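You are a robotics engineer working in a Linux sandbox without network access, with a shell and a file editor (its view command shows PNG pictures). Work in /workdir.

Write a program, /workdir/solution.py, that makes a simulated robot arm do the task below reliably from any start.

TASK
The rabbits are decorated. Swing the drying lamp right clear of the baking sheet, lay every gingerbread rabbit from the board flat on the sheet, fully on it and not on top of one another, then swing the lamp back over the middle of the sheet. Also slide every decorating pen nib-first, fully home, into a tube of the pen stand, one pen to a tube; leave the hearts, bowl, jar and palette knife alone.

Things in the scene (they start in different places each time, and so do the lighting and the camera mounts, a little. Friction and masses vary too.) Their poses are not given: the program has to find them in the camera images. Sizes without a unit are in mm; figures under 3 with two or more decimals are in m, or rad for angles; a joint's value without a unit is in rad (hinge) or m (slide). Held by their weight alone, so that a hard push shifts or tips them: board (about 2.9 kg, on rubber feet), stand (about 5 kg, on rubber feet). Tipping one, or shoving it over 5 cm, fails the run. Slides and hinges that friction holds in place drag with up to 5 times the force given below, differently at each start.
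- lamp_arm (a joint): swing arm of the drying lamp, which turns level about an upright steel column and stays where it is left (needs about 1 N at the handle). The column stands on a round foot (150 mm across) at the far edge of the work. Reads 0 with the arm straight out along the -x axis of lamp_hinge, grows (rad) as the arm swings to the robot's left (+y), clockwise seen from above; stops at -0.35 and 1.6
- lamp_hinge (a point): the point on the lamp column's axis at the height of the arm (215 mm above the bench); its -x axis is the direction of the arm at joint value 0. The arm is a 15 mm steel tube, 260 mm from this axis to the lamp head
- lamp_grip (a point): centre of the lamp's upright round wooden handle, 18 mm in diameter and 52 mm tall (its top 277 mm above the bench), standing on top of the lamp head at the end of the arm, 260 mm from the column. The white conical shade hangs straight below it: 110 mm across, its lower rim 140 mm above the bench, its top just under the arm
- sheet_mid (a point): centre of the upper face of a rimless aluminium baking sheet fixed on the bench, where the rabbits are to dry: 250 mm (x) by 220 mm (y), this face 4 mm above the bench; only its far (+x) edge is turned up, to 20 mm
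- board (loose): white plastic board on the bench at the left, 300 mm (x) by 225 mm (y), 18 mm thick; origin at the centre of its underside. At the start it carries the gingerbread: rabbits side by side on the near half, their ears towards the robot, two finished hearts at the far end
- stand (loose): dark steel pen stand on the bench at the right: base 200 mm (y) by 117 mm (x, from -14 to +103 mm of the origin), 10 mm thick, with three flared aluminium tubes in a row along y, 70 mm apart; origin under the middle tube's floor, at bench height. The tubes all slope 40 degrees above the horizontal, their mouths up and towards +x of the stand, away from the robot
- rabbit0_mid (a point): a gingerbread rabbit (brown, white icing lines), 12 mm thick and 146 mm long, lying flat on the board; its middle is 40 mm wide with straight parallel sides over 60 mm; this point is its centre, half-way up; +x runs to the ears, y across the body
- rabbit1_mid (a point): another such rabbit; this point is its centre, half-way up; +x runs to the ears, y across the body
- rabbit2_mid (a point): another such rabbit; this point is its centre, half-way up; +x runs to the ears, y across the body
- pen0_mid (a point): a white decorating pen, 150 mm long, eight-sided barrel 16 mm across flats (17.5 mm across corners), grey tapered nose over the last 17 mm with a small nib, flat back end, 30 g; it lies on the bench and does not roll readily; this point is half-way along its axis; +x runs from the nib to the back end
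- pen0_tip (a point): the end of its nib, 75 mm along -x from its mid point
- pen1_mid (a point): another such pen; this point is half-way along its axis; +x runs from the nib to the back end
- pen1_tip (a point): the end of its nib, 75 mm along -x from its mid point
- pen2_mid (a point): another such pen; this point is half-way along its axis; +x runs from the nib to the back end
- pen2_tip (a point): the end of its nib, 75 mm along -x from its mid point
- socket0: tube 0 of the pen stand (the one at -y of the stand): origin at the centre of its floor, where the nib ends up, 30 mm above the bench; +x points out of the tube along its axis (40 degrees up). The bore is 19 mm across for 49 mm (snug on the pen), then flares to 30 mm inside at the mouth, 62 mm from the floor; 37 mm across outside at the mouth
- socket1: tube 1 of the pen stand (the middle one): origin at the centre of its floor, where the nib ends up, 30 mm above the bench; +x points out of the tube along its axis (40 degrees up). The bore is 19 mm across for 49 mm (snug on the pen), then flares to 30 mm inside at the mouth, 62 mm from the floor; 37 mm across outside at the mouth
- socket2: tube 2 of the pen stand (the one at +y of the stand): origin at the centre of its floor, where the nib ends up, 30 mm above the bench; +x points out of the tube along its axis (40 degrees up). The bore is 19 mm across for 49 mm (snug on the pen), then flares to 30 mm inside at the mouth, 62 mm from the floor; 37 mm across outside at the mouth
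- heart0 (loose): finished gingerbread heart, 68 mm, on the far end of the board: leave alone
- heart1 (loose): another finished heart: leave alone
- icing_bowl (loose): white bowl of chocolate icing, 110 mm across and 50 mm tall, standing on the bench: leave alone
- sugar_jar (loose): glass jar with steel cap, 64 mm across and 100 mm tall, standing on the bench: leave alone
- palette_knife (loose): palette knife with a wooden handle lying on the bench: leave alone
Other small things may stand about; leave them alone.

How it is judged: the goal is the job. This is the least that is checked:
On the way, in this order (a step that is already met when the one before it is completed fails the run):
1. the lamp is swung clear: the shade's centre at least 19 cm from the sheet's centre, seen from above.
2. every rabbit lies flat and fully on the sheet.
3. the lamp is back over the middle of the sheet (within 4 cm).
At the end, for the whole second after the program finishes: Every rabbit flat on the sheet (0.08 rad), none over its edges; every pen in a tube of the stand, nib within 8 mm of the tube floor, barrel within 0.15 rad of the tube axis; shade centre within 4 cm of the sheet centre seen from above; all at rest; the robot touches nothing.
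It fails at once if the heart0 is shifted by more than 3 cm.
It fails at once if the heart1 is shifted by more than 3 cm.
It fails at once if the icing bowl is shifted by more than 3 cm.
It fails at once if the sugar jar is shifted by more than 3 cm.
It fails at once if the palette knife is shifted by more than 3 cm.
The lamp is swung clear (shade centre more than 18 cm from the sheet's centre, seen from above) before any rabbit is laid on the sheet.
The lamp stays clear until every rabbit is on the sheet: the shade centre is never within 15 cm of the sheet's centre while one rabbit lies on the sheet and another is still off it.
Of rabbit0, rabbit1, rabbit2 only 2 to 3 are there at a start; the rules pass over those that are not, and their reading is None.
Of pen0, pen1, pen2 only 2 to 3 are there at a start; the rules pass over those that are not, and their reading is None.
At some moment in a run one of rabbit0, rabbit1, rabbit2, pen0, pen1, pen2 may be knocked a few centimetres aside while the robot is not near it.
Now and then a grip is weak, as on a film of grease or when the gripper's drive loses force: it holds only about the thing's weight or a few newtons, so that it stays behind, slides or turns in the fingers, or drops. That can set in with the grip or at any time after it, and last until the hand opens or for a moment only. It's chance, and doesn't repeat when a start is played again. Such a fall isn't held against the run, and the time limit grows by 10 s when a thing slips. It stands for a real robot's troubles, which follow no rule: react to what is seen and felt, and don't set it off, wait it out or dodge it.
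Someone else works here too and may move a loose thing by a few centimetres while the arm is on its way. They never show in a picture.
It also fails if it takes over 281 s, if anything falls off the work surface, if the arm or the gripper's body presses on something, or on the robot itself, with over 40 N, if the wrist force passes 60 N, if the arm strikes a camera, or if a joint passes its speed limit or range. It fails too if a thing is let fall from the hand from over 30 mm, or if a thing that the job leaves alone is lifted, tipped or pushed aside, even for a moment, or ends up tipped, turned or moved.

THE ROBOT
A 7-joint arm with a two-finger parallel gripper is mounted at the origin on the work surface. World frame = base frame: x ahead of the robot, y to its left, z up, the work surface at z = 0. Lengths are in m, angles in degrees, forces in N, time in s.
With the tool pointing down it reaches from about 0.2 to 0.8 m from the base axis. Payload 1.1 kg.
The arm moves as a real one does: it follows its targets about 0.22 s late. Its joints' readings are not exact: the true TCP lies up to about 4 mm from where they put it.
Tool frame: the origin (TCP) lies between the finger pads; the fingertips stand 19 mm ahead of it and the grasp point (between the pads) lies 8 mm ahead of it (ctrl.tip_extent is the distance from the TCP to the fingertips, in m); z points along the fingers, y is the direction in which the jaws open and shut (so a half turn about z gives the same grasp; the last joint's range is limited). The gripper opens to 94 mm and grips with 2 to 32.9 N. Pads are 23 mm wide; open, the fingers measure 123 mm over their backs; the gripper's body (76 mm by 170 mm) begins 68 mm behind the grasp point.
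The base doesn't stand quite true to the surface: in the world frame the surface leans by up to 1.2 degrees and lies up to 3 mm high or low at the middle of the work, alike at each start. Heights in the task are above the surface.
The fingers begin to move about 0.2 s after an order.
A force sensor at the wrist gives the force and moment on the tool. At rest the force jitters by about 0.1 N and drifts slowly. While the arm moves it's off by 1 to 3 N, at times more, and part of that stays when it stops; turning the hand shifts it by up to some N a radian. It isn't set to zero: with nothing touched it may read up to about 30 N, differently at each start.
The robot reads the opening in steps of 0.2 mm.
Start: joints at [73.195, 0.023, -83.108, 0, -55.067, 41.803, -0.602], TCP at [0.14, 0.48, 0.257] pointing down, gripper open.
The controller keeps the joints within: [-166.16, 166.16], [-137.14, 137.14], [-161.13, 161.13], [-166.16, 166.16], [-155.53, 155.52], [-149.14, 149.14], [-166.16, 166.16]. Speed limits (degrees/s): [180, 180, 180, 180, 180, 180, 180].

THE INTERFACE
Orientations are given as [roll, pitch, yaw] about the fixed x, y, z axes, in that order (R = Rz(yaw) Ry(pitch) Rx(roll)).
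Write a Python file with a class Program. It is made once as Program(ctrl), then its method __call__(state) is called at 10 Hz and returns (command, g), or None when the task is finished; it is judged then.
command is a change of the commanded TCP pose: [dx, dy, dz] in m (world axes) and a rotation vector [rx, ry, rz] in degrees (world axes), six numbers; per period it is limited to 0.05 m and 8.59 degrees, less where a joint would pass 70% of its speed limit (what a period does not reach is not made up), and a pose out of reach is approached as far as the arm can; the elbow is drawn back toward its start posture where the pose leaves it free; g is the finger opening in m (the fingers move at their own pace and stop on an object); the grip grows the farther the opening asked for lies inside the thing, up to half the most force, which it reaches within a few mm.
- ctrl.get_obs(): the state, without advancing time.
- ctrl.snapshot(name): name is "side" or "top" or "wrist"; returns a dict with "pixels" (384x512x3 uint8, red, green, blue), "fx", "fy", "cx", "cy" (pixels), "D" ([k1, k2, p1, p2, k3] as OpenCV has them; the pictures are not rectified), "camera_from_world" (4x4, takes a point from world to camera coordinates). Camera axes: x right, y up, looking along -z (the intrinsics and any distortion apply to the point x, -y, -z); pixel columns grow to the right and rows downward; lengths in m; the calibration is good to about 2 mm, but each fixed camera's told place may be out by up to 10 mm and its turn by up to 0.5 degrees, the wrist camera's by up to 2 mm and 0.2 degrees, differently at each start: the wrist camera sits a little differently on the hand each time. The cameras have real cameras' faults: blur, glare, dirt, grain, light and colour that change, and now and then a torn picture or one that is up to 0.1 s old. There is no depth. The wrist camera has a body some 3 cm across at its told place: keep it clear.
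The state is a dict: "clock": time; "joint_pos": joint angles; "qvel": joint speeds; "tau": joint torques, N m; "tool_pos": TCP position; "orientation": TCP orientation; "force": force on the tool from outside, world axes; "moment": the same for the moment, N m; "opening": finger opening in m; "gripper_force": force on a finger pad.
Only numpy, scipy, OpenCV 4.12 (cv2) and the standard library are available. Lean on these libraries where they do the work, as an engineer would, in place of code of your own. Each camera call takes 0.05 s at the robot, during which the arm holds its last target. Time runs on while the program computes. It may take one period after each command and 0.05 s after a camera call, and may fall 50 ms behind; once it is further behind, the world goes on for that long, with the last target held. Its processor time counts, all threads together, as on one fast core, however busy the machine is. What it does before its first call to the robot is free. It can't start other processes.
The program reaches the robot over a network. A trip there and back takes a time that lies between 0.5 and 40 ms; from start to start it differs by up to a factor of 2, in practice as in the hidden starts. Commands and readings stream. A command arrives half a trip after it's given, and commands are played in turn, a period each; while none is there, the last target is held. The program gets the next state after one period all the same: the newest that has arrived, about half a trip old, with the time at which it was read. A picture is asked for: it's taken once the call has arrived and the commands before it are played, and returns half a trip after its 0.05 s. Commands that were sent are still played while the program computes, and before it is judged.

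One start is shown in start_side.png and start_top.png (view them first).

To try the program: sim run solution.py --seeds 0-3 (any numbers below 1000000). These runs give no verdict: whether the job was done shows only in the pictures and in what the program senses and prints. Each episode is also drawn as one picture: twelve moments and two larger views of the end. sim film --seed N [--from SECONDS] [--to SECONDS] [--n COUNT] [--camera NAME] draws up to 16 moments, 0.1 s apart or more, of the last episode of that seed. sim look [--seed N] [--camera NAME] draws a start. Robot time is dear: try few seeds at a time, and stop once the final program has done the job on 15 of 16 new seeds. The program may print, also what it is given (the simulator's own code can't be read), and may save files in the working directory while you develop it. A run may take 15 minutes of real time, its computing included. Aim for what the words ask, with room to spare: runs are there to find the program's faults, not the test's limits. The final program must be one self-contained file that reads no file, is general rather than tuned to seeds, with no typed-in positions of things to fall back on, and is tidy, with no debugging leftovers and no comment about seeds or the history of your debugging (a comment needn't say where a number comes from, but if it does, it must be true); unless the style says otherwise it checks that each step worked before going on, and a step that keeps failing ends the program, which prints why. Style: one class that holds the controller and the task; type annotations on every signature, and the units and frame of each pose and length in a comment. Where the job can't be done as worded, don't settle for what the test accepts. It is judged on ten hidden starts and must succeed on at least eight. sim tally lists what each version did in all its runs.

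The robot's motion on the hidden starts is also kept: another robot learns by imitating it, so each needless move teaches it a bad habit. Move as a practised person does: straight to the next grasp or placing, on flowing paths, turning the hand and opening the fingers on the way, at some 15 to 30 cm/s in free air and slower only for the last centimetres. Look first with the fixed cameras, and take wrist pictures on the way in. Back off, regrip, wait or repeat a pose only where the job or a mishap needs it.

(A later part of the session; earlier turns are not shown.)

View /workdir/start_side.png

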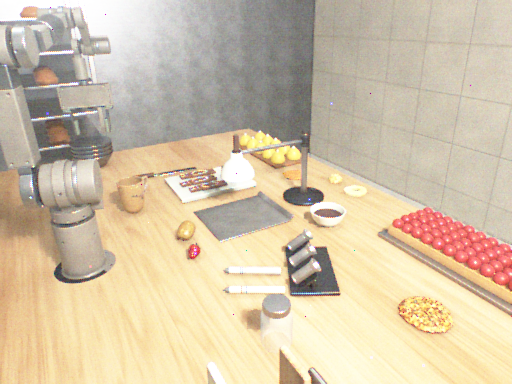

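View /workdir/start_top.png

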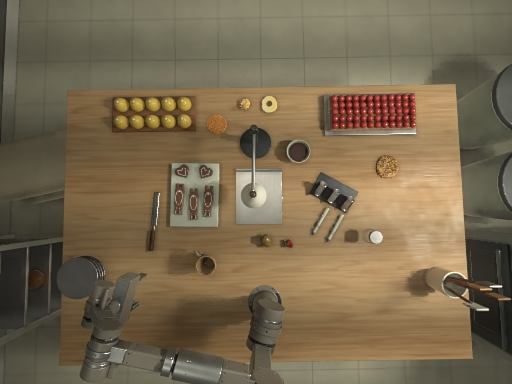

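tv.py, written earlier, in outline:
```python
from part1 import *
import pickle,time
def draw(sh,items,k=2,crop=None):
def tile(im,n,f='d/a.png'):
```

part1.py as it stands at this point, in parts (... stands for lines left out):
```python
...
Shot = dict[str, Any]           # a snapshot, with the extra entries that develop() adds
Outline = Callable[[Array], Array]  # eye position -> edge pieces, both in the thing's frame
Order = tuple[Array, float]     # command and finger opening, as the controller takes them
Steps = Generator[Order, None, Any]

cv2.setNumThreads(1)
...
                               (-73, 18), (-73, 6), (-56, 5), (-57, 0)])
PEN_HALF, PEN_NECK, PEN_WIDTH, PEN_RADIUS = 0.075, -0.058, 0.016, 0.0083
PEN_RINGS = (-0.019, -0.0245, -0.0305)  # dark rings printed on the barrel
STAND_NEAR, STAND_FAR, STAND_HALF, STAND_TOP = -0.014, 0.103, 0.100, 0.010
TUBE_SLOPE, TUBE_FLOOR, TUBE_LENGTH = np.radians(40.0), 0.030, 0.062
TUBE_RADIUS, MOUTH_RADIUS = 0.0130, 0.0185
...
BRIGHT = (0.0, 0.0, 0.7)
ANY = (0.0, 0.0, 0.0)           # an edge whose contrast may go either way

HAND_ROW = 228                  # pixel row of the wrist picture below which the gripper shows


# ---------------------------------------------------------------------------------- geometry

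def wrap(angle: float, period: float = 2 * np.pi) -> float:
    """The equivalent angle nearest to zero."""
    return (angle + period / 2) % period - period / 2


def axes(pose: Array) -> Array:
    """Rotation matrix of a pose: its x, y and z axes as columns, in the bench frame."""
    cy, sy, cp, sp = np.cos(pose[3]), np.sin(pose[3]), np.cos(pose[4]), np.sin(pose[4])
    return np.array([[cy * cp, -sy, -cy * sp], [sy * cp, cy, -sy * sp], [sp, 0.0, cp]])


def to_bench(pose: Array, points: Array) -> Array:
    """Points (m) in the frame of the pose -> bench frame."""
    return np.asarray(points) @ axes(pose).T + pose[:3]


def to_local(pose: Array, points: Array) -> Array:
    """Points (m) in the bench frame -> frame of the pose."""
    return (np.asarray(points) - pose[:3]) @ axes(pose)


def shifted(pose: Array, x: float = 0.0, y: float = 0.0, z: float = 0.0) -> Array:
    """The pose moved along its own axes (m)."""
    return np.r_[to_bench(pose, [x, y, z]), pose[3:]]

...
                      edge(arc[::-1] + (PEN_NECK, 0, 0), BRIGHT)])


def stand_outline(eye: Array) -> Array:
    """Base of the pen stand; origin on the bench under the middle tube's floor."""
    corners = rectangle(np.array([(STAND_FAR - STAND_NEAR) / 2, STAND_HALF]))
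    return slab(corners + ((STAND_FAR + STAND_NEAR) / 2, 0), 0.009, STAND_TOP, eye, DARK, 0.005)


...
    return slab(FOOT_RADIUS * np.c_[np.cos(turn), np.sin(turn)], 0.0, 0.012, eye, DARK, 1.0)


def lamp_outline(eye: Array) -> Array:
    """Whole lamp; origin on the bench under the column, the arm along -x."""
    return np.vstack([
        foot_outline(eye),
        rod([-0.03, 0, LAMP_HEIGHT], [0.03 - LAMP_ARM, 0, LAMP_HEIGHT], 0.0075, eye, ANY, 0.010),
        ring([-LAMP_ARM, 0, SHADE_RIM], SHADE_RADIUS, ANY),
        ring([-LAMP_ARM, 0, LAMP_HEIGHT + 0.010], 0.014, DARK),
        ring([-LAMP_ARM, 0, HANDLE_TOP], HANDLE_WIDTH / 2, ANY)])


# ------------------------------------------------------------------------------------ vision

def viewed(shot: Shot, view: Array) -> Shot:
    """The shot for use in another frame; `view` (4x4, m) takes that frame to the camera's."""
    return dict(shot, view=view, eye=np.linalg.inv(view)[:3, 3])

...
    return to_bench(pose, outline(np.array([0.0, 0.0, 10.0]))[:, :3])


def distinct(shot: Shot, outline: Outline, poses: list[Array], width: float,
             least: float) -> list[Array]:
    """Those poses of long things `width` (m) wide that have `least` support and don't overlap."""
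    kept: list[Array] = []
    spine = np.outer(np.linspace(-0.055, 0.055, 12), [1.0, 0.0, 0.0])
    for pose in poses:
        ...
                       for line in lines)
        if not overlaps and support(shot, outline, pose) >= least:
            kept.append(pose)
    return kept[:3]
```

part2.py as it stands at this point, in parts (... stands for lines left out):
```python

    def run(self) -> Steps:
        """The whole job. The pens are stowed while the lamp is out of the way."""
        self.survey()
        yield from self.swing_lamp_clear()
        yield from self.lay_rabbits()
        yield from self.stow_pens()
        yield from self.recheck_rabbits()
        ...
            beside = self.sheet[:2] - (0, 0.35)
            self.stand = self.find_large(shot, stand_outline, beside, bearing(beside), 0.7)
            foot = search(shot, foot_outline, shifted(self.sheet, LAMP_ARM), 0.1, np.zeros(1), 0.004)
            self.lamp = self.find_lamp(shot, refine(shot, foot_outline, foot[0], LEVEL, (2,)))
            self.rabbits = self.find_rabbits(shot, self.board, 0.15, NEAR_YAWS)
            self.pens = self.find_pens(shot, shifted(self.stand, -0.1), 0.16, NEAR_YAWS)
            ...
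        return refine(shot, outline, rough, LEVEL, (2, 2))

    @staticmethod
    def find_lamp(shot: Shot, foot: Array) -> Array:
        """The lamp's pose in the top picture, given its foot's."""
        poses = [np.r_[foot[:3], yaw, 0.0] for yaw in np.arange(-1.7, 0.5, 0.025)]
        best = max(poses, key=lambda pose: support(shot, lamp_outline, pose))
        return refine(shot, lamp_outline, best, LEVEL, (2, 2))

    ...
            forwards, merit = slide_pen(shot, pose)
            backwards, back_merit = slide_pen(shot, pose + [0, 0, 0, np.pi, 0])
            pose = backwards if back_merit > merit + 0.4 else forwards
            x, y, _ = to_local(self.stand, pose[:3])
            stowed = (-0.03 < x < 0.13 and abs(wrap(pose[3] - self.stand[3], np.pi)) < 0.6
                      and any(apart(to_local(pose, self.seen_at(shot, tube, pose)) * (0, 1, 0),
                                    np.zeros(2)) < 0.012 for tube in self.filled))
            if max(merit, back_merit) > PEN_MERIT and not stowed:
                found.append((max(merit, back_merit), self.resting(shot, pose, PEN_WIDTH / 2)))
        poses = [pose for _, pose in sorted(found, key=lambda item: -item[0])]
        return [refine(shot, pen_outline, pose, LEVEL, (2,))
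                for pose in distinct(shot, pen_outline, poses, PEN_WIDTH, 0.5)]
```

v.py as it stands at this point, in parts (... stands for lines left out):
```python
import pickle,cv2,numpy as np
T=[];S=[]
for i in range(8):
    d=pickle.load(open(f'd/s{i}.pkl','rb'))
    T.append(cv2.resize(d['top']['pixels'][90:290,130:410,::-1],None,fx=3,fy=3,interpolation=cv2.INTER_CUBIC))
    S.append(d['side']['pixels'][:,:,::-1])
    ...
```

```bash
cd /workdir; python3 - <<'E'
s=open('part1.py').read()
def rep(a,b):
    global s
    assert s.count(a)==1,a
    s=s.replace(a,b)
rep("Steps = Gen","Leg = tuple[Array, float, float]    # hand pose, speed (m/s) towards it, rounding (m) of the corner\nSteps = Gen")
rep("STAND_NEAR, STAND_FAR, STAND_HALF, STAND_TOP = -0.014, 0.103, 0.100, 0.010","STAND_HALF = np.array([0.0585, 0.100])\nSTAND_MIDDLE, STAND_TOP = 0.0445, 0.010")
rep('''    corners = rectangle(np.array([(STAND_FAR - STAND_NEAR) / 2, STAND_HALF]))
    return slab(corners + ((STAND_FAR + STAND_NEAR) / 2, 0), 0.009''','''    return slab(rectangle(STAND_HALF) + (STAND_MIDDLE, 0), 0.009''')
rep('''def lamp_outline(eye: Array) -> Array:
    """Whole lamp; origin on the bench under the column, the arm along -x."""
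    return np.vstack([
        foot_outline(eye),
''','''def head_outline(eye: Array) -> Array:
    """Lamp arm, shade, hub and handle; origin on the bench under the column, the arm along -x."""
    return np.vstack([
''')
rep('''HANDLE_WIDTH / 2, ANY)])
''','''HANDLE_WIDTH / 2, ANY)])


def lamp_outline(eye: Array) -> Array:
    """The whole lamp, in the frame of head_outline."""
    return np.vstack([foot_outline(eye), head_outline(eye)])
''')
rep('''HAND_ROW = 228                  # pixel row of the wrist picture below which the gripper shows
''','''HAND_ROW = 228                  # pixel row of the wrist picture below which the gripper shows
LEVEL = (0.02, 0.02, 0.0, 0.1, 0.0)     # spreads (m, rad) for a fit at a known height
UPRIGHT = (0.02, 0.02, 0.005, 0.1, 0.0)  # spreads (m, rad) for a fit that also finds the height
NEAR_YAWS = np.arange(-0.7, 0.71, 0.1)
ALL_YAWS = np.arange(-np.pi, np.pi, 0.1)
PEN_MERIT = 1.8                 # least merit from slide_pen() for a pen to count as seen

# Takes the bench frame to the world frame (m). The base leans alike at each start; the lean was
# measured with the wrist camera. What is left of the height is fitted thing by thing.
BENCH = np.eye(4)
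BENCH[:3, :3] = Rotation.from_rotvec([-0.0133, -0.0163, 0.0]).as_matrix()
BENCH[2, 3] = -0.0095

# The hand, m in the hand frame.
GRASP_AHEAD = 0.008             # from the TCP to the grasp point
GRASP_HEIGHT = 0.0125           # of the grasp point above a surface that the fingertips just clear
PAD_HALF, FINGER_THICK, WIDE_OPEN = 0.0115, 0.0145, 0.094
CAMERA_FRONT = 0.100            # how far the wrist camera's body reaches along +x
HANDLE_GRIP = 0.255             # height above the bench at which the lamp handle is held
PEN_GRIP = 0.013                # how far behind its middle a pen is held

PERIOD = 0.1
POSE_METRIC = np.array([1.0, 1.0, 1.0, 0.22, 0.22])    # m of path that a unit of pose counts as
FAST, BRISK, SLOW = 0.29, 0.18, 0.03                    # m/s
ACCELERATION = 0.7              # m/s^2
TOUCH, SEATED, BUMP = 4.5, 6.0, 20.0                    # N
TRIES = 4
''')
rep('''def distinct(shot: Shot, outline: Outline, poses: list[Array], width: float,
             least: float) -> list[Array]:
    """Those poses of long things `width` (m) wide that have `least` support and don't overlap."""
    kept: list[Array] = []''','''def distinct(shot: Shot, outline: Outline, poses: list[Array], width: float, least: float,
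             taken: tuple = ()) -> list[Array]:
    """Poses of long things `width` (m) wide with `least` support, clear of `taken` and each other."""
    kept: list[Array] = list(taken)''')
rep('    return kept[:3]','    return kept[len(taken):3]')
open('part1.py','w').write(s)
s=open('part2.py').read()
a=s.index("            x, y, _ = to_local(self.stand, pose[:3])");b=s.index("            if max(merit, back_merit) > PEN_MERIT")
s=s[:a]+s[b:]
rep(" and not stowed:",":")
rep('''        return [refine(shot, pen_outline, pose, LEVEL, (2,))
                for pose in distinct(shot, pen_outline, poses, PEN_WIDTH, 0.5)]''','''        stowed = tuple(self.resting(shot, np.r_[self.in_tube(tube, 0.01)[:4], 0.0], PEN_WIDTH / 2)
                       for tube in self.filled)
        return [refine(shot, pen_outline, pose, LEVEL, (2,))
                for pose in distinct(shot, pen_outline, poses, PEN_WIDTH, 0.5, stowed)]''')
rep('''    def find_lamp(shot: Shot, foot: Array) -> Array:
        """The lamp's pose in the top picture, given its foot's."""
        poses = [np.r_[foot[:3], yaw, 0.0] for yaw in np.arange(-1.7, 0.5, 0.025)]
        best = max(poses, key=lambda pose: support(shot, lamp_outline, pose))''','''    def find_lamp(shot: Shot, foot: Array, yaws: Array) -> Array:
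        """The lamp's pose, given its foot's and the yaws that it may have."""
        poses = [np.r_[foot[:3], yaw, 0.0] for yaw in yaws]
        best = max(poses, key=lambda pose: support(shot, head_outline, pose))''')
rep('''            self.lamp = self.find_lamp(shot, refine(shot, foot_outline, foot[0], LEVEL, (2,)))''','''            self.lamp = self.find_lamp(shot, refine(shot, foot_outline, foot[0], LEVEL, (2,)),
                                       np.arange(-1.0, 0.5, 0.025))''')
rep('''        self.survey()
''','''        self.survey()
        yield self.command(self.target, self.hand_frame())
''')
s+='''
    def look(self, view: Array, opening: Optional[float] = None, lag: float = 0.004) -> Steps:
        """Moves to a hand pose and gives the wrist picture taken within `lag` (m) of it."""
        yield from self.move([(view, FAST, 0.0)], opening)
        yield from self.settle(lag)
        return self.picture("wrist")

    # ------------------------------------------------------------------------------- the lamp

    def handle(self, yaw: float) -> Array:
        """Hand pose on the lamp's handle with the lamp at `yaw`; the jaws lie along the swing."""
        return shifted(np.r_[self.lamp[:3], yaw, 0.0], -LAMP_ARM, 0.0, HANDLE_GRIP)

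    def middle_yaw(self) -> float:
        """The lamp's yaw at which its arm points at the middle of the sheet."""
        return bearing(self.lamp - self.sheet)

    def swing_lamp_clear(self) -> Steps:
        """Fixes the sheet and lamp on the way in, then swings the lamp to the left."""
        view = shifted(self.handle(self.lamp[3]), -0.065, 0.0, 0.115) + [0, 0, 0, 0, 0.17]
        shot = yield from self.look(view, 0.05, 0.002)
        for _ in range(TRIES):
            sheet = locate(shot, sheet_outline, self.sheet, 0.04, UPRIGHT)
            error = np.r_[sheet[:3] - self.sheet[:3], 0.0, 0.0]
            lamp = self.find_lamp(shot, self.lamp + error, self.lamp[3] + np.arange(-0.06, 0.06, 0.006))
            lamp = refine(shot, lamp_outline, lamp, UPRIGHT, (8, 5, 3, 2))
            if min(support(shot, sheet_outline, sheet), support(shot, lamp_outline, lamp)) > 0.45:
                break
            shot = self.picture("wrist")
        else:
            raise RuntimeError("the wrist camera does not show the sheet and the lamp")
        self.sheet, self.lamp = sheet, lamp
        self.board, self.stand = self.board + error, self.stand + error
        self.rabbits = [pose + error for pose in self.rabbits]
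        self.pens = [pose + error for pose in self.pens]

        reach = max(pose[0] for pose in self.rabbits) + CAMERA_FRONT + SHADE_RADIUS + 0.05
        swing = np.arccos(np.clip((self.lamp[0] - reach) / LAMP_ARM, 0.0, 1.0))
        yield from self.swing_lamp(self.middle_yaw() - np.clip(swing, 1.25, 1.47))
        above = self.exit[0][0]
        self.exit.append((above + [-0.09, 0, 0, 0.3, 0], FAST, 0.06))

    def swing_lamp_back(self) -> Steps:
        """Comes in over the lamp and swings it back over the middle of the sheet."""
        above = raised(self.handle(self.lamp[3]), 0.06)
        midway = (self.target + above) / 2
        midway[2] = above[2] + 0.01
        self.exit += [(midway, FAST, 0.2), (above, FAST, 0.05)]
        yield from self.swing_lamp(self.middle_yaw())

    def swing_lamp(self, goal: float) -> Steps:
        """Takes the lamp by its handle to the yaw `goal`, and lets go."""
        for _ in range(TRIES):
            start = self.lamp[3]
            yield from self.lower([(self.handle(start), BRISK, 0.0)], 0.05, BUMP / 2)
            if (yield from self.grip(HANDLE_WIDTH, 0.003)):
                zero = self.force()
                yaws = np.linspace(start, goal, 2 + int(abs(goal - start) / 0.12))[1:]
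                yield from self.move([(self.handle(yaw), FAST, 0.02) for yaw in yaws],
                                     stop=lambda: np.linalg.norm(self.force() - zero) > BUMP)
                yield from self.settle()
            yield from self.release(0.05, [(raised(self.target, 0.055), BRISK, 0.015)])
            shot = self.picture("wrist")
            lamp = refine(shot, head_outline, np.r_[self.lamp[:3], self.hand()[3], 0.0],
                          (0.003, 0.003, 0.0, 0.03, 0.0), (10, 5, 2))
            if support(shot, head_outline, lamp) > 0.4 and abs(lamp[3] - goal) < 0.08:
                self.lamp = np.r_[self.lamp[:3], self.hand()[3], 0.0]
                return
            self.note("the lamp did not come all the way")
            shot = yield from self.look(shifted(self.handle((start + goal) / 2), -0.03, 0.0, 0.16))
            self.lamp = self.find_lamp(shot, self.lamp, self.middle_yaw() + np.arange(-1.7, 0.5, 0.008))
            self.exit = [(raised(self.handle(self.lamp[3]), 0.06), FAST, 0.02)]
        raise RuntimeError("the lamp cannot be swung")

    # ------------------------------------------------------------------------------- grasping

    def plan_grasp(self, thing: Array, width: float, offsets: tuple,
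                   obstacles: Array) -> tuple[Array, float, float]:
        """Hand pose, finger opening (m) and room to spare (m) for a thing `width` (m) wide.

        `offsets` (m along the thing's pose) are the places to grasp it, the best first.
        """
        hands = [shifted(thing, offset) for offset in offsets]
        rooms = [side_room(hand, width, obstacles) - FINGER_THICK for hand in hands]
        best = int(np.argmax([min(room.min(), 0.008) for room in rooms]))
        play = np.clip(rooms[best] / 2, 0.0015, 0.008)
        hand = shifted(hands[best], y=(play[0] - play[1]) / 2)
        hand[2] = self.floor(thing) + GRASP_HEIGHT
        return hand, width + play.sum(), rooms[best].min()

    def pick(self, hand: Array, opening: float, width: float) -> Steps:
        """Comes down to a hand pose and grips a thing `width` (m) wide; gives if it is held."""
        short = yield from self.lower([(raised(hand, 0.055), FAST, 0.03),
                                       (raised(hand, 0.012), BRISK, 0.0), (hand, SLOW, 0.0)], opening)
        if short < 0.007 and (yield from self.grip(width)):
            return True
        self.note("the grasp missed" if short < 0.007 else "a finger came down on something")
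        yield from self.release(opening, [(raised(self.target, 0.04), BRISK, 0.02)])
        return False

    # ---------------------------------------------------------------------------- the rabbits

    def slots(self) -> list[Array]:
        """Poses for the rabbits on the sheet, ears away from +x, the one farthest from the board first."""
        row = (-0.066, 0.0, 0.066) if self.rabbit_count == 3 else (-0.04, 0.04)
        return [shifted(self.sheet, 0.0, y, SHEET_TOP + RABBIT_THICK / 2) for y in row]

    def well_laid(self, rabbit: Array) -> bool:
        """Whether a rabbit's pose is fully on the sheet and leaves the other slots free."""
        points = footprint(rabbit, rabbit_outline)
        inside = (np.abs(to_local(self.sheet, points)[:, :2]) < SHEET_HALF - 0.008).all()
        return inside and any(np.abs(to_local(slot, points)[:, 1]).max() < 0.034 for slot in self.slots())

    def lay_rabbits(self) -> Steps:
        """Lays rabbits until all are on the sheet."""
        failures = 0
        while len(self.laid) < self.rabbit_count:
            if self.rabbits:
                yield from self.sight_rabbits()
            if not self.rabbits:
                yield from self.search_rabbits()
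            elif (yield from self.lay_rabbit()):
                failures = 0
                continue
            failures += 1
            if failures > 2 * TRIES:
                raise RuntimeError("a rabbit cannot be found or laid on the sheet")

    def sight_rabbits(self) -> Steps:
        """Comes in over the rabbit nearest the sheet and fixes the board and the rabbits."""
        guess = facing(min(self.rabbits, key=lambda pose: pose[1]), 0.0)
        shot = yield from self.look(shifted(guess, -0.025, 0.0, 0.11), RABBIT_WIDTH + 0.016)
        board = refine(shot, board_outline, self.board, (0.004, 0.02, 0.005, 0.1, 0.0), (8, 4, 2))
        if support(shot, board_outline, board) < 0.6:
            board = locate(shot, board_outline, self.board, 0.06, UPRIGHT)
        if support(shot, board_outline, board) > 0.6:
            self.board = board
        centre = (guess + np.r_[np.mean(self.rabbits, axis=0)[:2], guess[2:]]) / 2
        self.rabbits = [pose for pose in self.find_rabbits(shot, centre, 0.13, NEAR_YAWS)
                        if all(apart(pose, other) > 0.02 for other in self.laid)]
        self.rabbit_count = min(3, max(self.rabbit_count, len(self.laid) + len(self.rabbits)))

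    def search_rabbits(self) -> Steps:
        """Looks from high up for every rabbit on and around the board and the sheet."""
        centre = np.r_[(self.board[:3] + self.sheet[:3]) / 2, 0.0, 0.0]
        shot = yield from self.look(shifted(centre, -0.08, 0.0, 0.34) + [0, 0, 0, 0, 0.1])
        self.board = locate(shot, board_outline, self.board, 0.06, UPRIGHT)
        found = self.find_rabbits(shot, centre, 0.28, ALL_YAWS)
        self.laid = [pose for pose in found if self.well_laid(pose)]
        self.rabbits = [pose for pose in found if not self.well_laid(pose)]
        self.rabbit_count = max(self.rabbit_count, len(found))

    def lay_rabbit(self) -> Steps:
        """Moves one rabbit to a free slot on the sheet; gives whether it lies there."""
        self.rabbits.sort(key=lambda pose: pose[1])
        plans = []
        for rabbit in self.rabbits:
            obstacles = [footprint(other, rabbit_outline) for other in self.rabbits + self.laid
                         if other is not rabbit] + [np.zeros((1, 3))]
            if rabbit[2] < self.board[2] + BOARD_TOP:
                obstacles.append(footprint(self.board, board_outline))
            plans.append(self.plan_grasp(facing(rabbit, 0.0), RABBIT_WIDTH,
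                                         (0.0, -0.008, 0.008, -0.015), np.vstack(obstacles)))
        choice = int(np.argmax([min(plan[2], 0.005) for plan in plans]))
        rabbit, (hand, opening, _) = self.rabbits[choice], plans[choice]
        if not (yield from self.pick(hand, opening, RABBIT_WIDTH)):
            return False
        del self.rabbits[choice]

        others = [footprint(other, rabbit_outline) for other in self.rabbits + self.laid]
        slot = max(self.slots(), key=lambda pose: min(
            [0.036] + [np.abs(to_local(pose, points)[:, 1]).min() for points in others
                       if np.abs(to_local(pose, points)[:, 0]).min() < RABBIT_HALF[0]]))
        held = to_local(self.target, rabbit[:3])
        place = shifted(slot, -held[0], 0.0, -held[2])
        lift = np.r_[self.target[:2], self.board[2] + BOARD_TOP + GRASP_HEIGHT + 0.032, self.target[3:]]
        short = yield from self.lower([(lift, BRISK, 0.02), (raised(place, 0.04), FAST, 0.025),
                                       (raised(place, 0.006), BRISK, 0.0), (place, SLOW, 0.0)],
                                      abort=lambda: not self.holding())
        if short is None:
            self.note("the rabbit slipped from the fingers")
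            if apart(self.hand(), hand) < 0.02:
                self.rabbits.append(rabbit)
            else:
                self.rabbits = []
            return False
        yield from self.release(RABBIT_WIDTH + 0.014, [(raised(self.target, 0.04), BRISK, 0.02)])
        seen = self.find_rabbits(self.picture("wrist"), slot, 0.03, np.linspace(-0.1, 0.1, 5))
        if not (seen and self.well_laid(seen[0])):
            self.note("the rabbit is not where it was laid")
            self.rabbits = []
            return False
        self.laid.append(seen[0])
        return True

    def recheck_rabbits(self) -> Steps:
        """Makes sure with the top camera that the rabbits still lie on the sheet."""
        shot = self.picture("top")
        sheet = locate(shot, sheet_outline, self.sheet, 0.04, LEVEL)
        error = np.r_[self.sheet[:2] - sheet[:2], 0.0, 0.0, 0.0]
        seen = self.find_rabbits(shot, sheet, 0.09, np.linspace(-0.1, 0.1, 3))
        if sum(self.well_laid(pose + error) for pose in seen) < self.rabbit_count:
            self.note("a rabbit is not seen in its place")
            self.exit.append((raised(self.target, 0.15), FAST, 0.08))
            self.laid, self.rabbits = [], []
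            yield from self.lay_rabbits()

    # ------------------------------------------------------------------------------- the pens

    def in_tube(self, tube: float, depth: float) -> Array:
        """Pose of a pen on the axis of the tube at y = `tube`, its nib `depth` (m) from the floor."""
        floor = shifted(self.stand, 0.0, tube, TUBE_FLOOR) + [0, 0, 0, 0, TUBE_SLOPE]
        return shifted(floor, PEN_HALF + depth)

    @staticmethod
    def hand_for(pen: Array, held: Array) -> Array:
        """The hand pose that gives a pen its pose, if `held` is the pen's pose in the hand frame."""
        return shifted(pen - [0, 0, 0, 0, held[4]], *-held[:3])

    def stow_pens(self) -> Steps:
        """Stows pens until all are in tubes."""
        self.exit.append((shifted(self.target, 0.0, -0.03, 0.12), FAST, 0.08))
        failures = 0
        while len(self.filled) < self.pen_count:
            if self.pens:
                yield from self.sight_pens()
            if not self.pens:
                yield from self.search_pens()
            elif (yield from self.stow_pen()):
                failures = 0
                continue
            failures += 1
            if failures > 2 * TRIES:
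                raise RuntimeError("a pen cannot be found or stowed")

    def fix_stand(self, shot: Shot) -> bool:
        """Updates the stand's pose from a wrist picture; gives whether it shows well enough."""
        stand = locate(shot, stand_outline, self.stand, 0.06, UPRIGHT)
        stand = refine(shot, stand_and_tubes_outline, stand, UPRIGHT, (3, 2))
        middle = project(shot, to_bench(stand, [STAND_MIDDLE, 0.0, STAND_TOP]))
        good = visible(shot, middle) and support(shot, stand_and_tubes_outline, stand) > 0.55
        if good:
            self.stand = stand
        return good

    def sight_pens(self) -> Steps:
        """Comes in over the leftmost pen and fixes the stand and the pens."""
        guess = max(self.pens, key=lambda pose: to_local(self.stand, pose[:3])[1])
        guess = facing(guess, bearing(guess))
        shot = yield from self.look(raised(guess, 0.205) + [0, 0, 0, 0, 0.2], PEN_WIDTH + 0.016, 0.002)
        if not self.fix_stand(shot):
            shot = self.picture("wrist")
            self.fix_stand(shot)
        centre = np.r_[np.mean(self.pens, axis=0)[:2], guess[2:]]
        self.pens = self.find_pens(shot, centre, 0.13, NEAR_YAWS)
        self.pen_count = max(self.pen_count, len(self.filled) + len(self.pens))

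    def search_pens(self) -> Steps:
        """Looks from high up for every pen in and around the stand."""
        shot = yield from self.look(shifted(self.stand, -0.06, 0.0, 0.40) + [0, 0, 0, 0, 0.15])
        self.fix_stand(shot)
        self.filled = [tube for tube in TUBE_ROW if self.seated(shot, tube)]
        self.pens = self.find_pens(shot, self.stand, 0.25, ALL_YAWS[:32])

    def seated(self, shot: Shot, tube: float) -> bool:
        """Whether a wrist picture shows a pen fully home in the tube at y = `tube`."""
        home = self.in_tube(tube, 0.0)
        pen = refine(shot, pen_tail_outline, home, (0.003, 0.003, 0.002, 0.02, 0.02), (8, 4))
        pen, merit = slide_pen(shot, pen)
        return merit > PEN_MERIT and abs(to_local(home, pen[:3])[0]) < 0.006

    def held_pen(self, held: Array) -> Optional[Array]:
        """The held pen's pose in the hand frame as the wrist camera shows it, given the last one."""
        for _ in range(2):
            if not self.holding():
                break
            shot = viewed(self.picture("wrist"), self.mount)
            pivot = np.r_[0.0, held[1:3], 0.0, 0.0]
            poses = [shifted(pivot + [0, 0, 0, 0, pitch], held[0]) for pitch in np.arange(-0.3, 0.8, 0.1)]
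            pen = max(poses, key=lambda pose: support(shot, pen_tail_outline, pose))
            pen = refine(shot, pen_tail_outline, pen, (0.0, 0.003, 0.002, 0.02, 0.1), (6, 3, 2))
            pen, merit = slide_pen(shot, pen)
            if merit > 1.0 and support(shot, pen_tail_outline, pen) > 0.5:
                return pen
        return None

    def stow_pen(self) -> Steps:
        """Moves one pen into a free tube; gives whether it is home."""
        self.pens.sort(key=lambda pose: -to_local(self.stand, pose[:3])[1])
        plans = []
        for pen in self.pens:
            obstacles = [footprint(other, pen_outline) for other in self.pens if other is not pen]
            obstacles.append(footprint(self.stand, stand_outline))
            plans.append(self.plan_grasp(pen, PEN_WIDTH, (PEN_GRIP, PEN_GRIP - 0.006), np.vstack(obstacles)))
        choice = int(np.argmax([min(plan[2], 0.005) for plan in plans]))
        pen, (hand, opening, _) = self.pens[choice], plans[choice]
        free = [tube for tube in TUBE_ROW if tube not in self.filled]
        lanes = [to_local(self.stand, pose[:3])[1] for pose in self.pens]
        tube = free[linear_sum_assignment(np.subtract.outer(lanes, free) ** 2)[1][choice]]
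        if not (yield from self.pick(hand, opening, PEN_WIDTH)):
            return False
        hand = self.target
        held = np.r_[to_local(self.hand(), pen[:3]) * (1, 0, 1), 0.0, 0.0]
        via = (raised(hand, 0.05), BRISK, 0.04)
        for _ in range(2):
            if not (yield from self.carry_pen(via, held, tube)):
                break
            seen = self.held_pen(held)
            if seen is None or not self.fit_to_insert(seen):
                break
            held = seen if abs(seen[4]) > 0.07 else np.r_[seen[:2], held[2:]]
            if (yield from self.insert(held, tube)):
                yield from self.release(PEN_WIDTH + 0.016, [(shifted(self.target, z=0.04), BRISK, 0.025)])
                yield from self.wait(1)
                if self.seated(self.picture("wrist"), tube):
                    self.filled.append(tube)
                    del self.pens[choice]
                    return True
                self.note("the pen is not seen fully home")
                self.pens = []
                return False
            self.note("the pen did not go in")
            view = shifted(self.stand, -0.09, tube, 0.22) + [0, 0, 0, 0, 0.2]
            self.exit = [(self.hand_for(self.in_tube(tube, 0.11), held), BRISK, 0.02),
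                         (raised(self.hand_for(self.in_tube(tube, 0.11), held), 0.04), FAST, 0.03)]
            self.fix_stand((yield from self.look(view, lag=0.002)))
            via = (self.target, FAST, 0.0)
        yield from self.put_back(hand, opening)
        return False

    @staticmethod
    def fit_to_insert(held: Array) -> bool:
        """Whether a pen with this pose in the hand frame can be pushed all the way home."""
        nib = to_bench(held, [-PEN_HALF, 0.0, 0.0])
        return abs(held[4]) < 0.45 and np.linalg.norm(nib) > TUBE_LENGTH + PAD_HALF + 0.005

    def carry_pen(self, via: Leg, held: Array, tube: float) -> Steps:
        """Takes the held pen over the stand to the mouth of a tube; gives if all went well."""
        zero, start, checked = self.force(), self.target, False

        def mishap() -> bool:
            nonlocal checked
            if not checked and self.hand()[2] > start[2] + 0.02:
                checked, seen = True, self.held_pen(held)
                if seen is None or abs(seen[4] - held[4]) > 0.12:
                    return True
            return not self.holding() or np.linalg.norm(self.force() - zero) > BUMP / 2

        over = self.hand_for(shifted(raised(self.in_tube(tube, 0.03), 0.066)), held)
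        mouth = self.hand_for(self.in_tube(tube, TUBE_LENGTH + 0.018), held)
        return (yield from self.move([via, (over, FAST, 0.04), (mouth, BRISK, 0.0)], stop=mishap))

    def insert(self, held: Array, tube: float) -> Steps:
        """Slides the held pen down a tube, yielding to side forces; gives if it reached the floor."""
        depth = TUBE_LENGTH + 0.018
        yield from self.move([(self.hand_for(self.in_tube(tube, depth), held), BRISK, 0.0)])
        axis = axes(self.in_tube(tube, 0.0))[:, 0]
        home = self.hand_for(self.in_tube(tube, 0.0), held)
        free, offset, stalled = [self.force()], np.zeros(3), 0
        while depth > -0.009 and stalled < 8 and self.holding():
            reached = (self.hand()[:3] - home[:3]) @ axis
            push = self.force() - np.median(free[-3:], axis=0)
            if reached > TUBE_LENGTH:
                free.append(self.force())
            sideways = push - (push @ axis) * axis
            offset += 4e-5 * unit(sideways) * np.clip(np.linalg.norm(sideways) - 1.0, 0.0, 20.0)
            if push @ axis > SEATED and reached < 0.005:
                yield self.command(home + np.r_[offset + reached * axis, 0.0, 0.0])
                return True
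            if push @ axis > SEATED or np.linalg.norm(push) > BUMP:
                depth, stalled = max(depth, reached - 0.001), stalled + 1
            else:
                depth -= PERIOD * np.clip(4.0 * depth, 0.012, 0.05)
            yield self.command(home + np.r_[offset + depth * axis, 0.0, 0.0])
        seen = self.held_pen(held)
        if seen is None or seen[0] < held[0] + 0.002:
            return False
        nib = to_bench(self.hand(), to_bench(seen, [-PEN_HALF, 0.0, 0.0]))
        return np.linalg.norm(to_local(self.in_tube(tube, 0.0), nib) + (PEN_HALF, 0, 0)) < 0.03

    def put_back(self, hand: Array, opening: float) -> Steps:
        """Lays a pen that sits badly in the fingers back at the hand pose where it was grasped."""
        near = apart(self.hand(), hand) < 0.03
        if not self.holding():
            self.note("the pen slipped from the fingers")
            self.pens = self.pens if near else []
            return
        self.note("laying the pen down to grasp it afresh")
        legs = [] if near else [(raised(self.target, 0.06), FAST, 0.04),
                                (shifted(hand, -0.04, 0.0, 0.17), FAST, 0.05)]
        legs += [(raised(hand, 0.012), 0.08, 0.0), (hand, SLOW, 0.0)]
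        yield from self.lower(legs, limit=BUMP, abort=lambda: not self.holding())
        yield from self.release(opening, [(raised(self.target, 0.04), BRISK, 0.02)])
'''
open('part2.py','w').write(s)
s=open('part1.py').read()
rep('''def stand_outline(eye''','''def pen_tail_outline(eye: Array) -> Array:
    """The sides of the part of a pen that sticks out of a tube, in the frame of pen_outline."""
    return rod([0.0, 0, 0], [PEN_HALF - 0.01, 0, 0], PEN_RADIUS, eye, WHITE, 0.002)


def stand_outline(eye''')
open('solution.py','w').write(s+open('part2.py').read())
E
rm part1.py part2.py; sed -i 's/from part1/from solution/' tv.py
cat > ts.py <<'E'
from tv import *
import glob,sys
class C:
    def __init__(s,d):s.d=d
    def snapshot(s,n):return s.d[n]
ims=[]
for i in range(8):
    d=pickle.load(open(f'd/s{i}.pkl','rb'));p=Program(C(d));p.state=d['st'];t=time.time();p.survey();sh=p.picture('top')
    print(i,round(time.time()-t,2),p.sheet,p.lamp,[round(support(sh,rabbit_outline,q),2) for q in p.rabbits],[(round(slide_pen(sh,q)[1],2),round(q[3],2)) for q in p.pens])
    ims.append(draw(sh,[(sheet_outline,p.sheet),(board_outline,p.board),(lamp_outline,p.lamp),(stand_outline,p.stand)]+[(rabbit_outline,q) for q in p.rabbits]+[(pen_outline,q) for q in p.pens],3,(115,260,150,380)))
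tile(ims,2)
log,pics=pickle.load(open('d/exp.pkl','rb'))
P=[q[1] for q in pics if q[0]!='mv'][1:]
d=pickle.load(open(f'd/s2.pkl','rb'));p=Program(C(d));p.state=d['st'];p.survey()
for k in (9,10,11,12):
    p.ctrl.d['wrist']=P[k];t=time.time();sh=p.picture('wrist');g=p.fix_stand(sh);t1=time.time();R=p.find_pens(sh,shifted(p.stand,-.1),.13,NEAR_YAWS)
    print(k,g,p.stand,support(sh,stand_and_tubes_outline,p.stand),t1-t,time.time()-t1)
    for q in R:print('  ',q,slide_pen(sh,q)[1],support(sh,pen_outline,q))
E
python3 ts.py
```

View /workdir/d/a.png

```text
0 0.44 [ 0.5194  0.0403  0.     -0.0547  0.    ] [ 0.7659  0.0236  0.     -0.2416  0.    ] [0.86, 0.84, 0.71] [(4.92, np.float64(-0.68)), (4.82, np.float64(-0.53))]
Traceback (most recent call last):
  File "/workdir/ts.py", line 10, in <module>
    ims.append(draw(sh,[(sheet_outline,p.sheet),(board_outline,p.board),(lamp_outline,p.lamp),(stand_outline,p.stand)]+[(rabbit_outline,q) for q in p.rabbits]+[(pen_outline,q) for q in p.pens],3,(115,260,150,380)))
               ~~~~^^^^^^^^^^^^^^^^^^^^^^^^^^^^^^^^^^^^^^^^^^^^^^^^^^^^^^^^^^^^^^^^^^^^^^^^^^^^^^^^^^^^^^^^^^^^^^^^^^^^^^^^^^^^^^^^^^^^^^^^^^^^^^^^^^^^^^^^^^^^^^^^^^^^^^^^^^^^^^^^^^^^^^^^^^^^^^^^^^^^^^^^^^^^^^^^^^
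  File "/workdir/tv.py", line 7, in draw
    pc=o(to_local(p,sh['eye']));uv=project(sh,to_world(p,(pc[:,:3]+pc[:,3:6])/2))
                                              ^^^^^^^^
NameError: name 'to_world' is not defined
```

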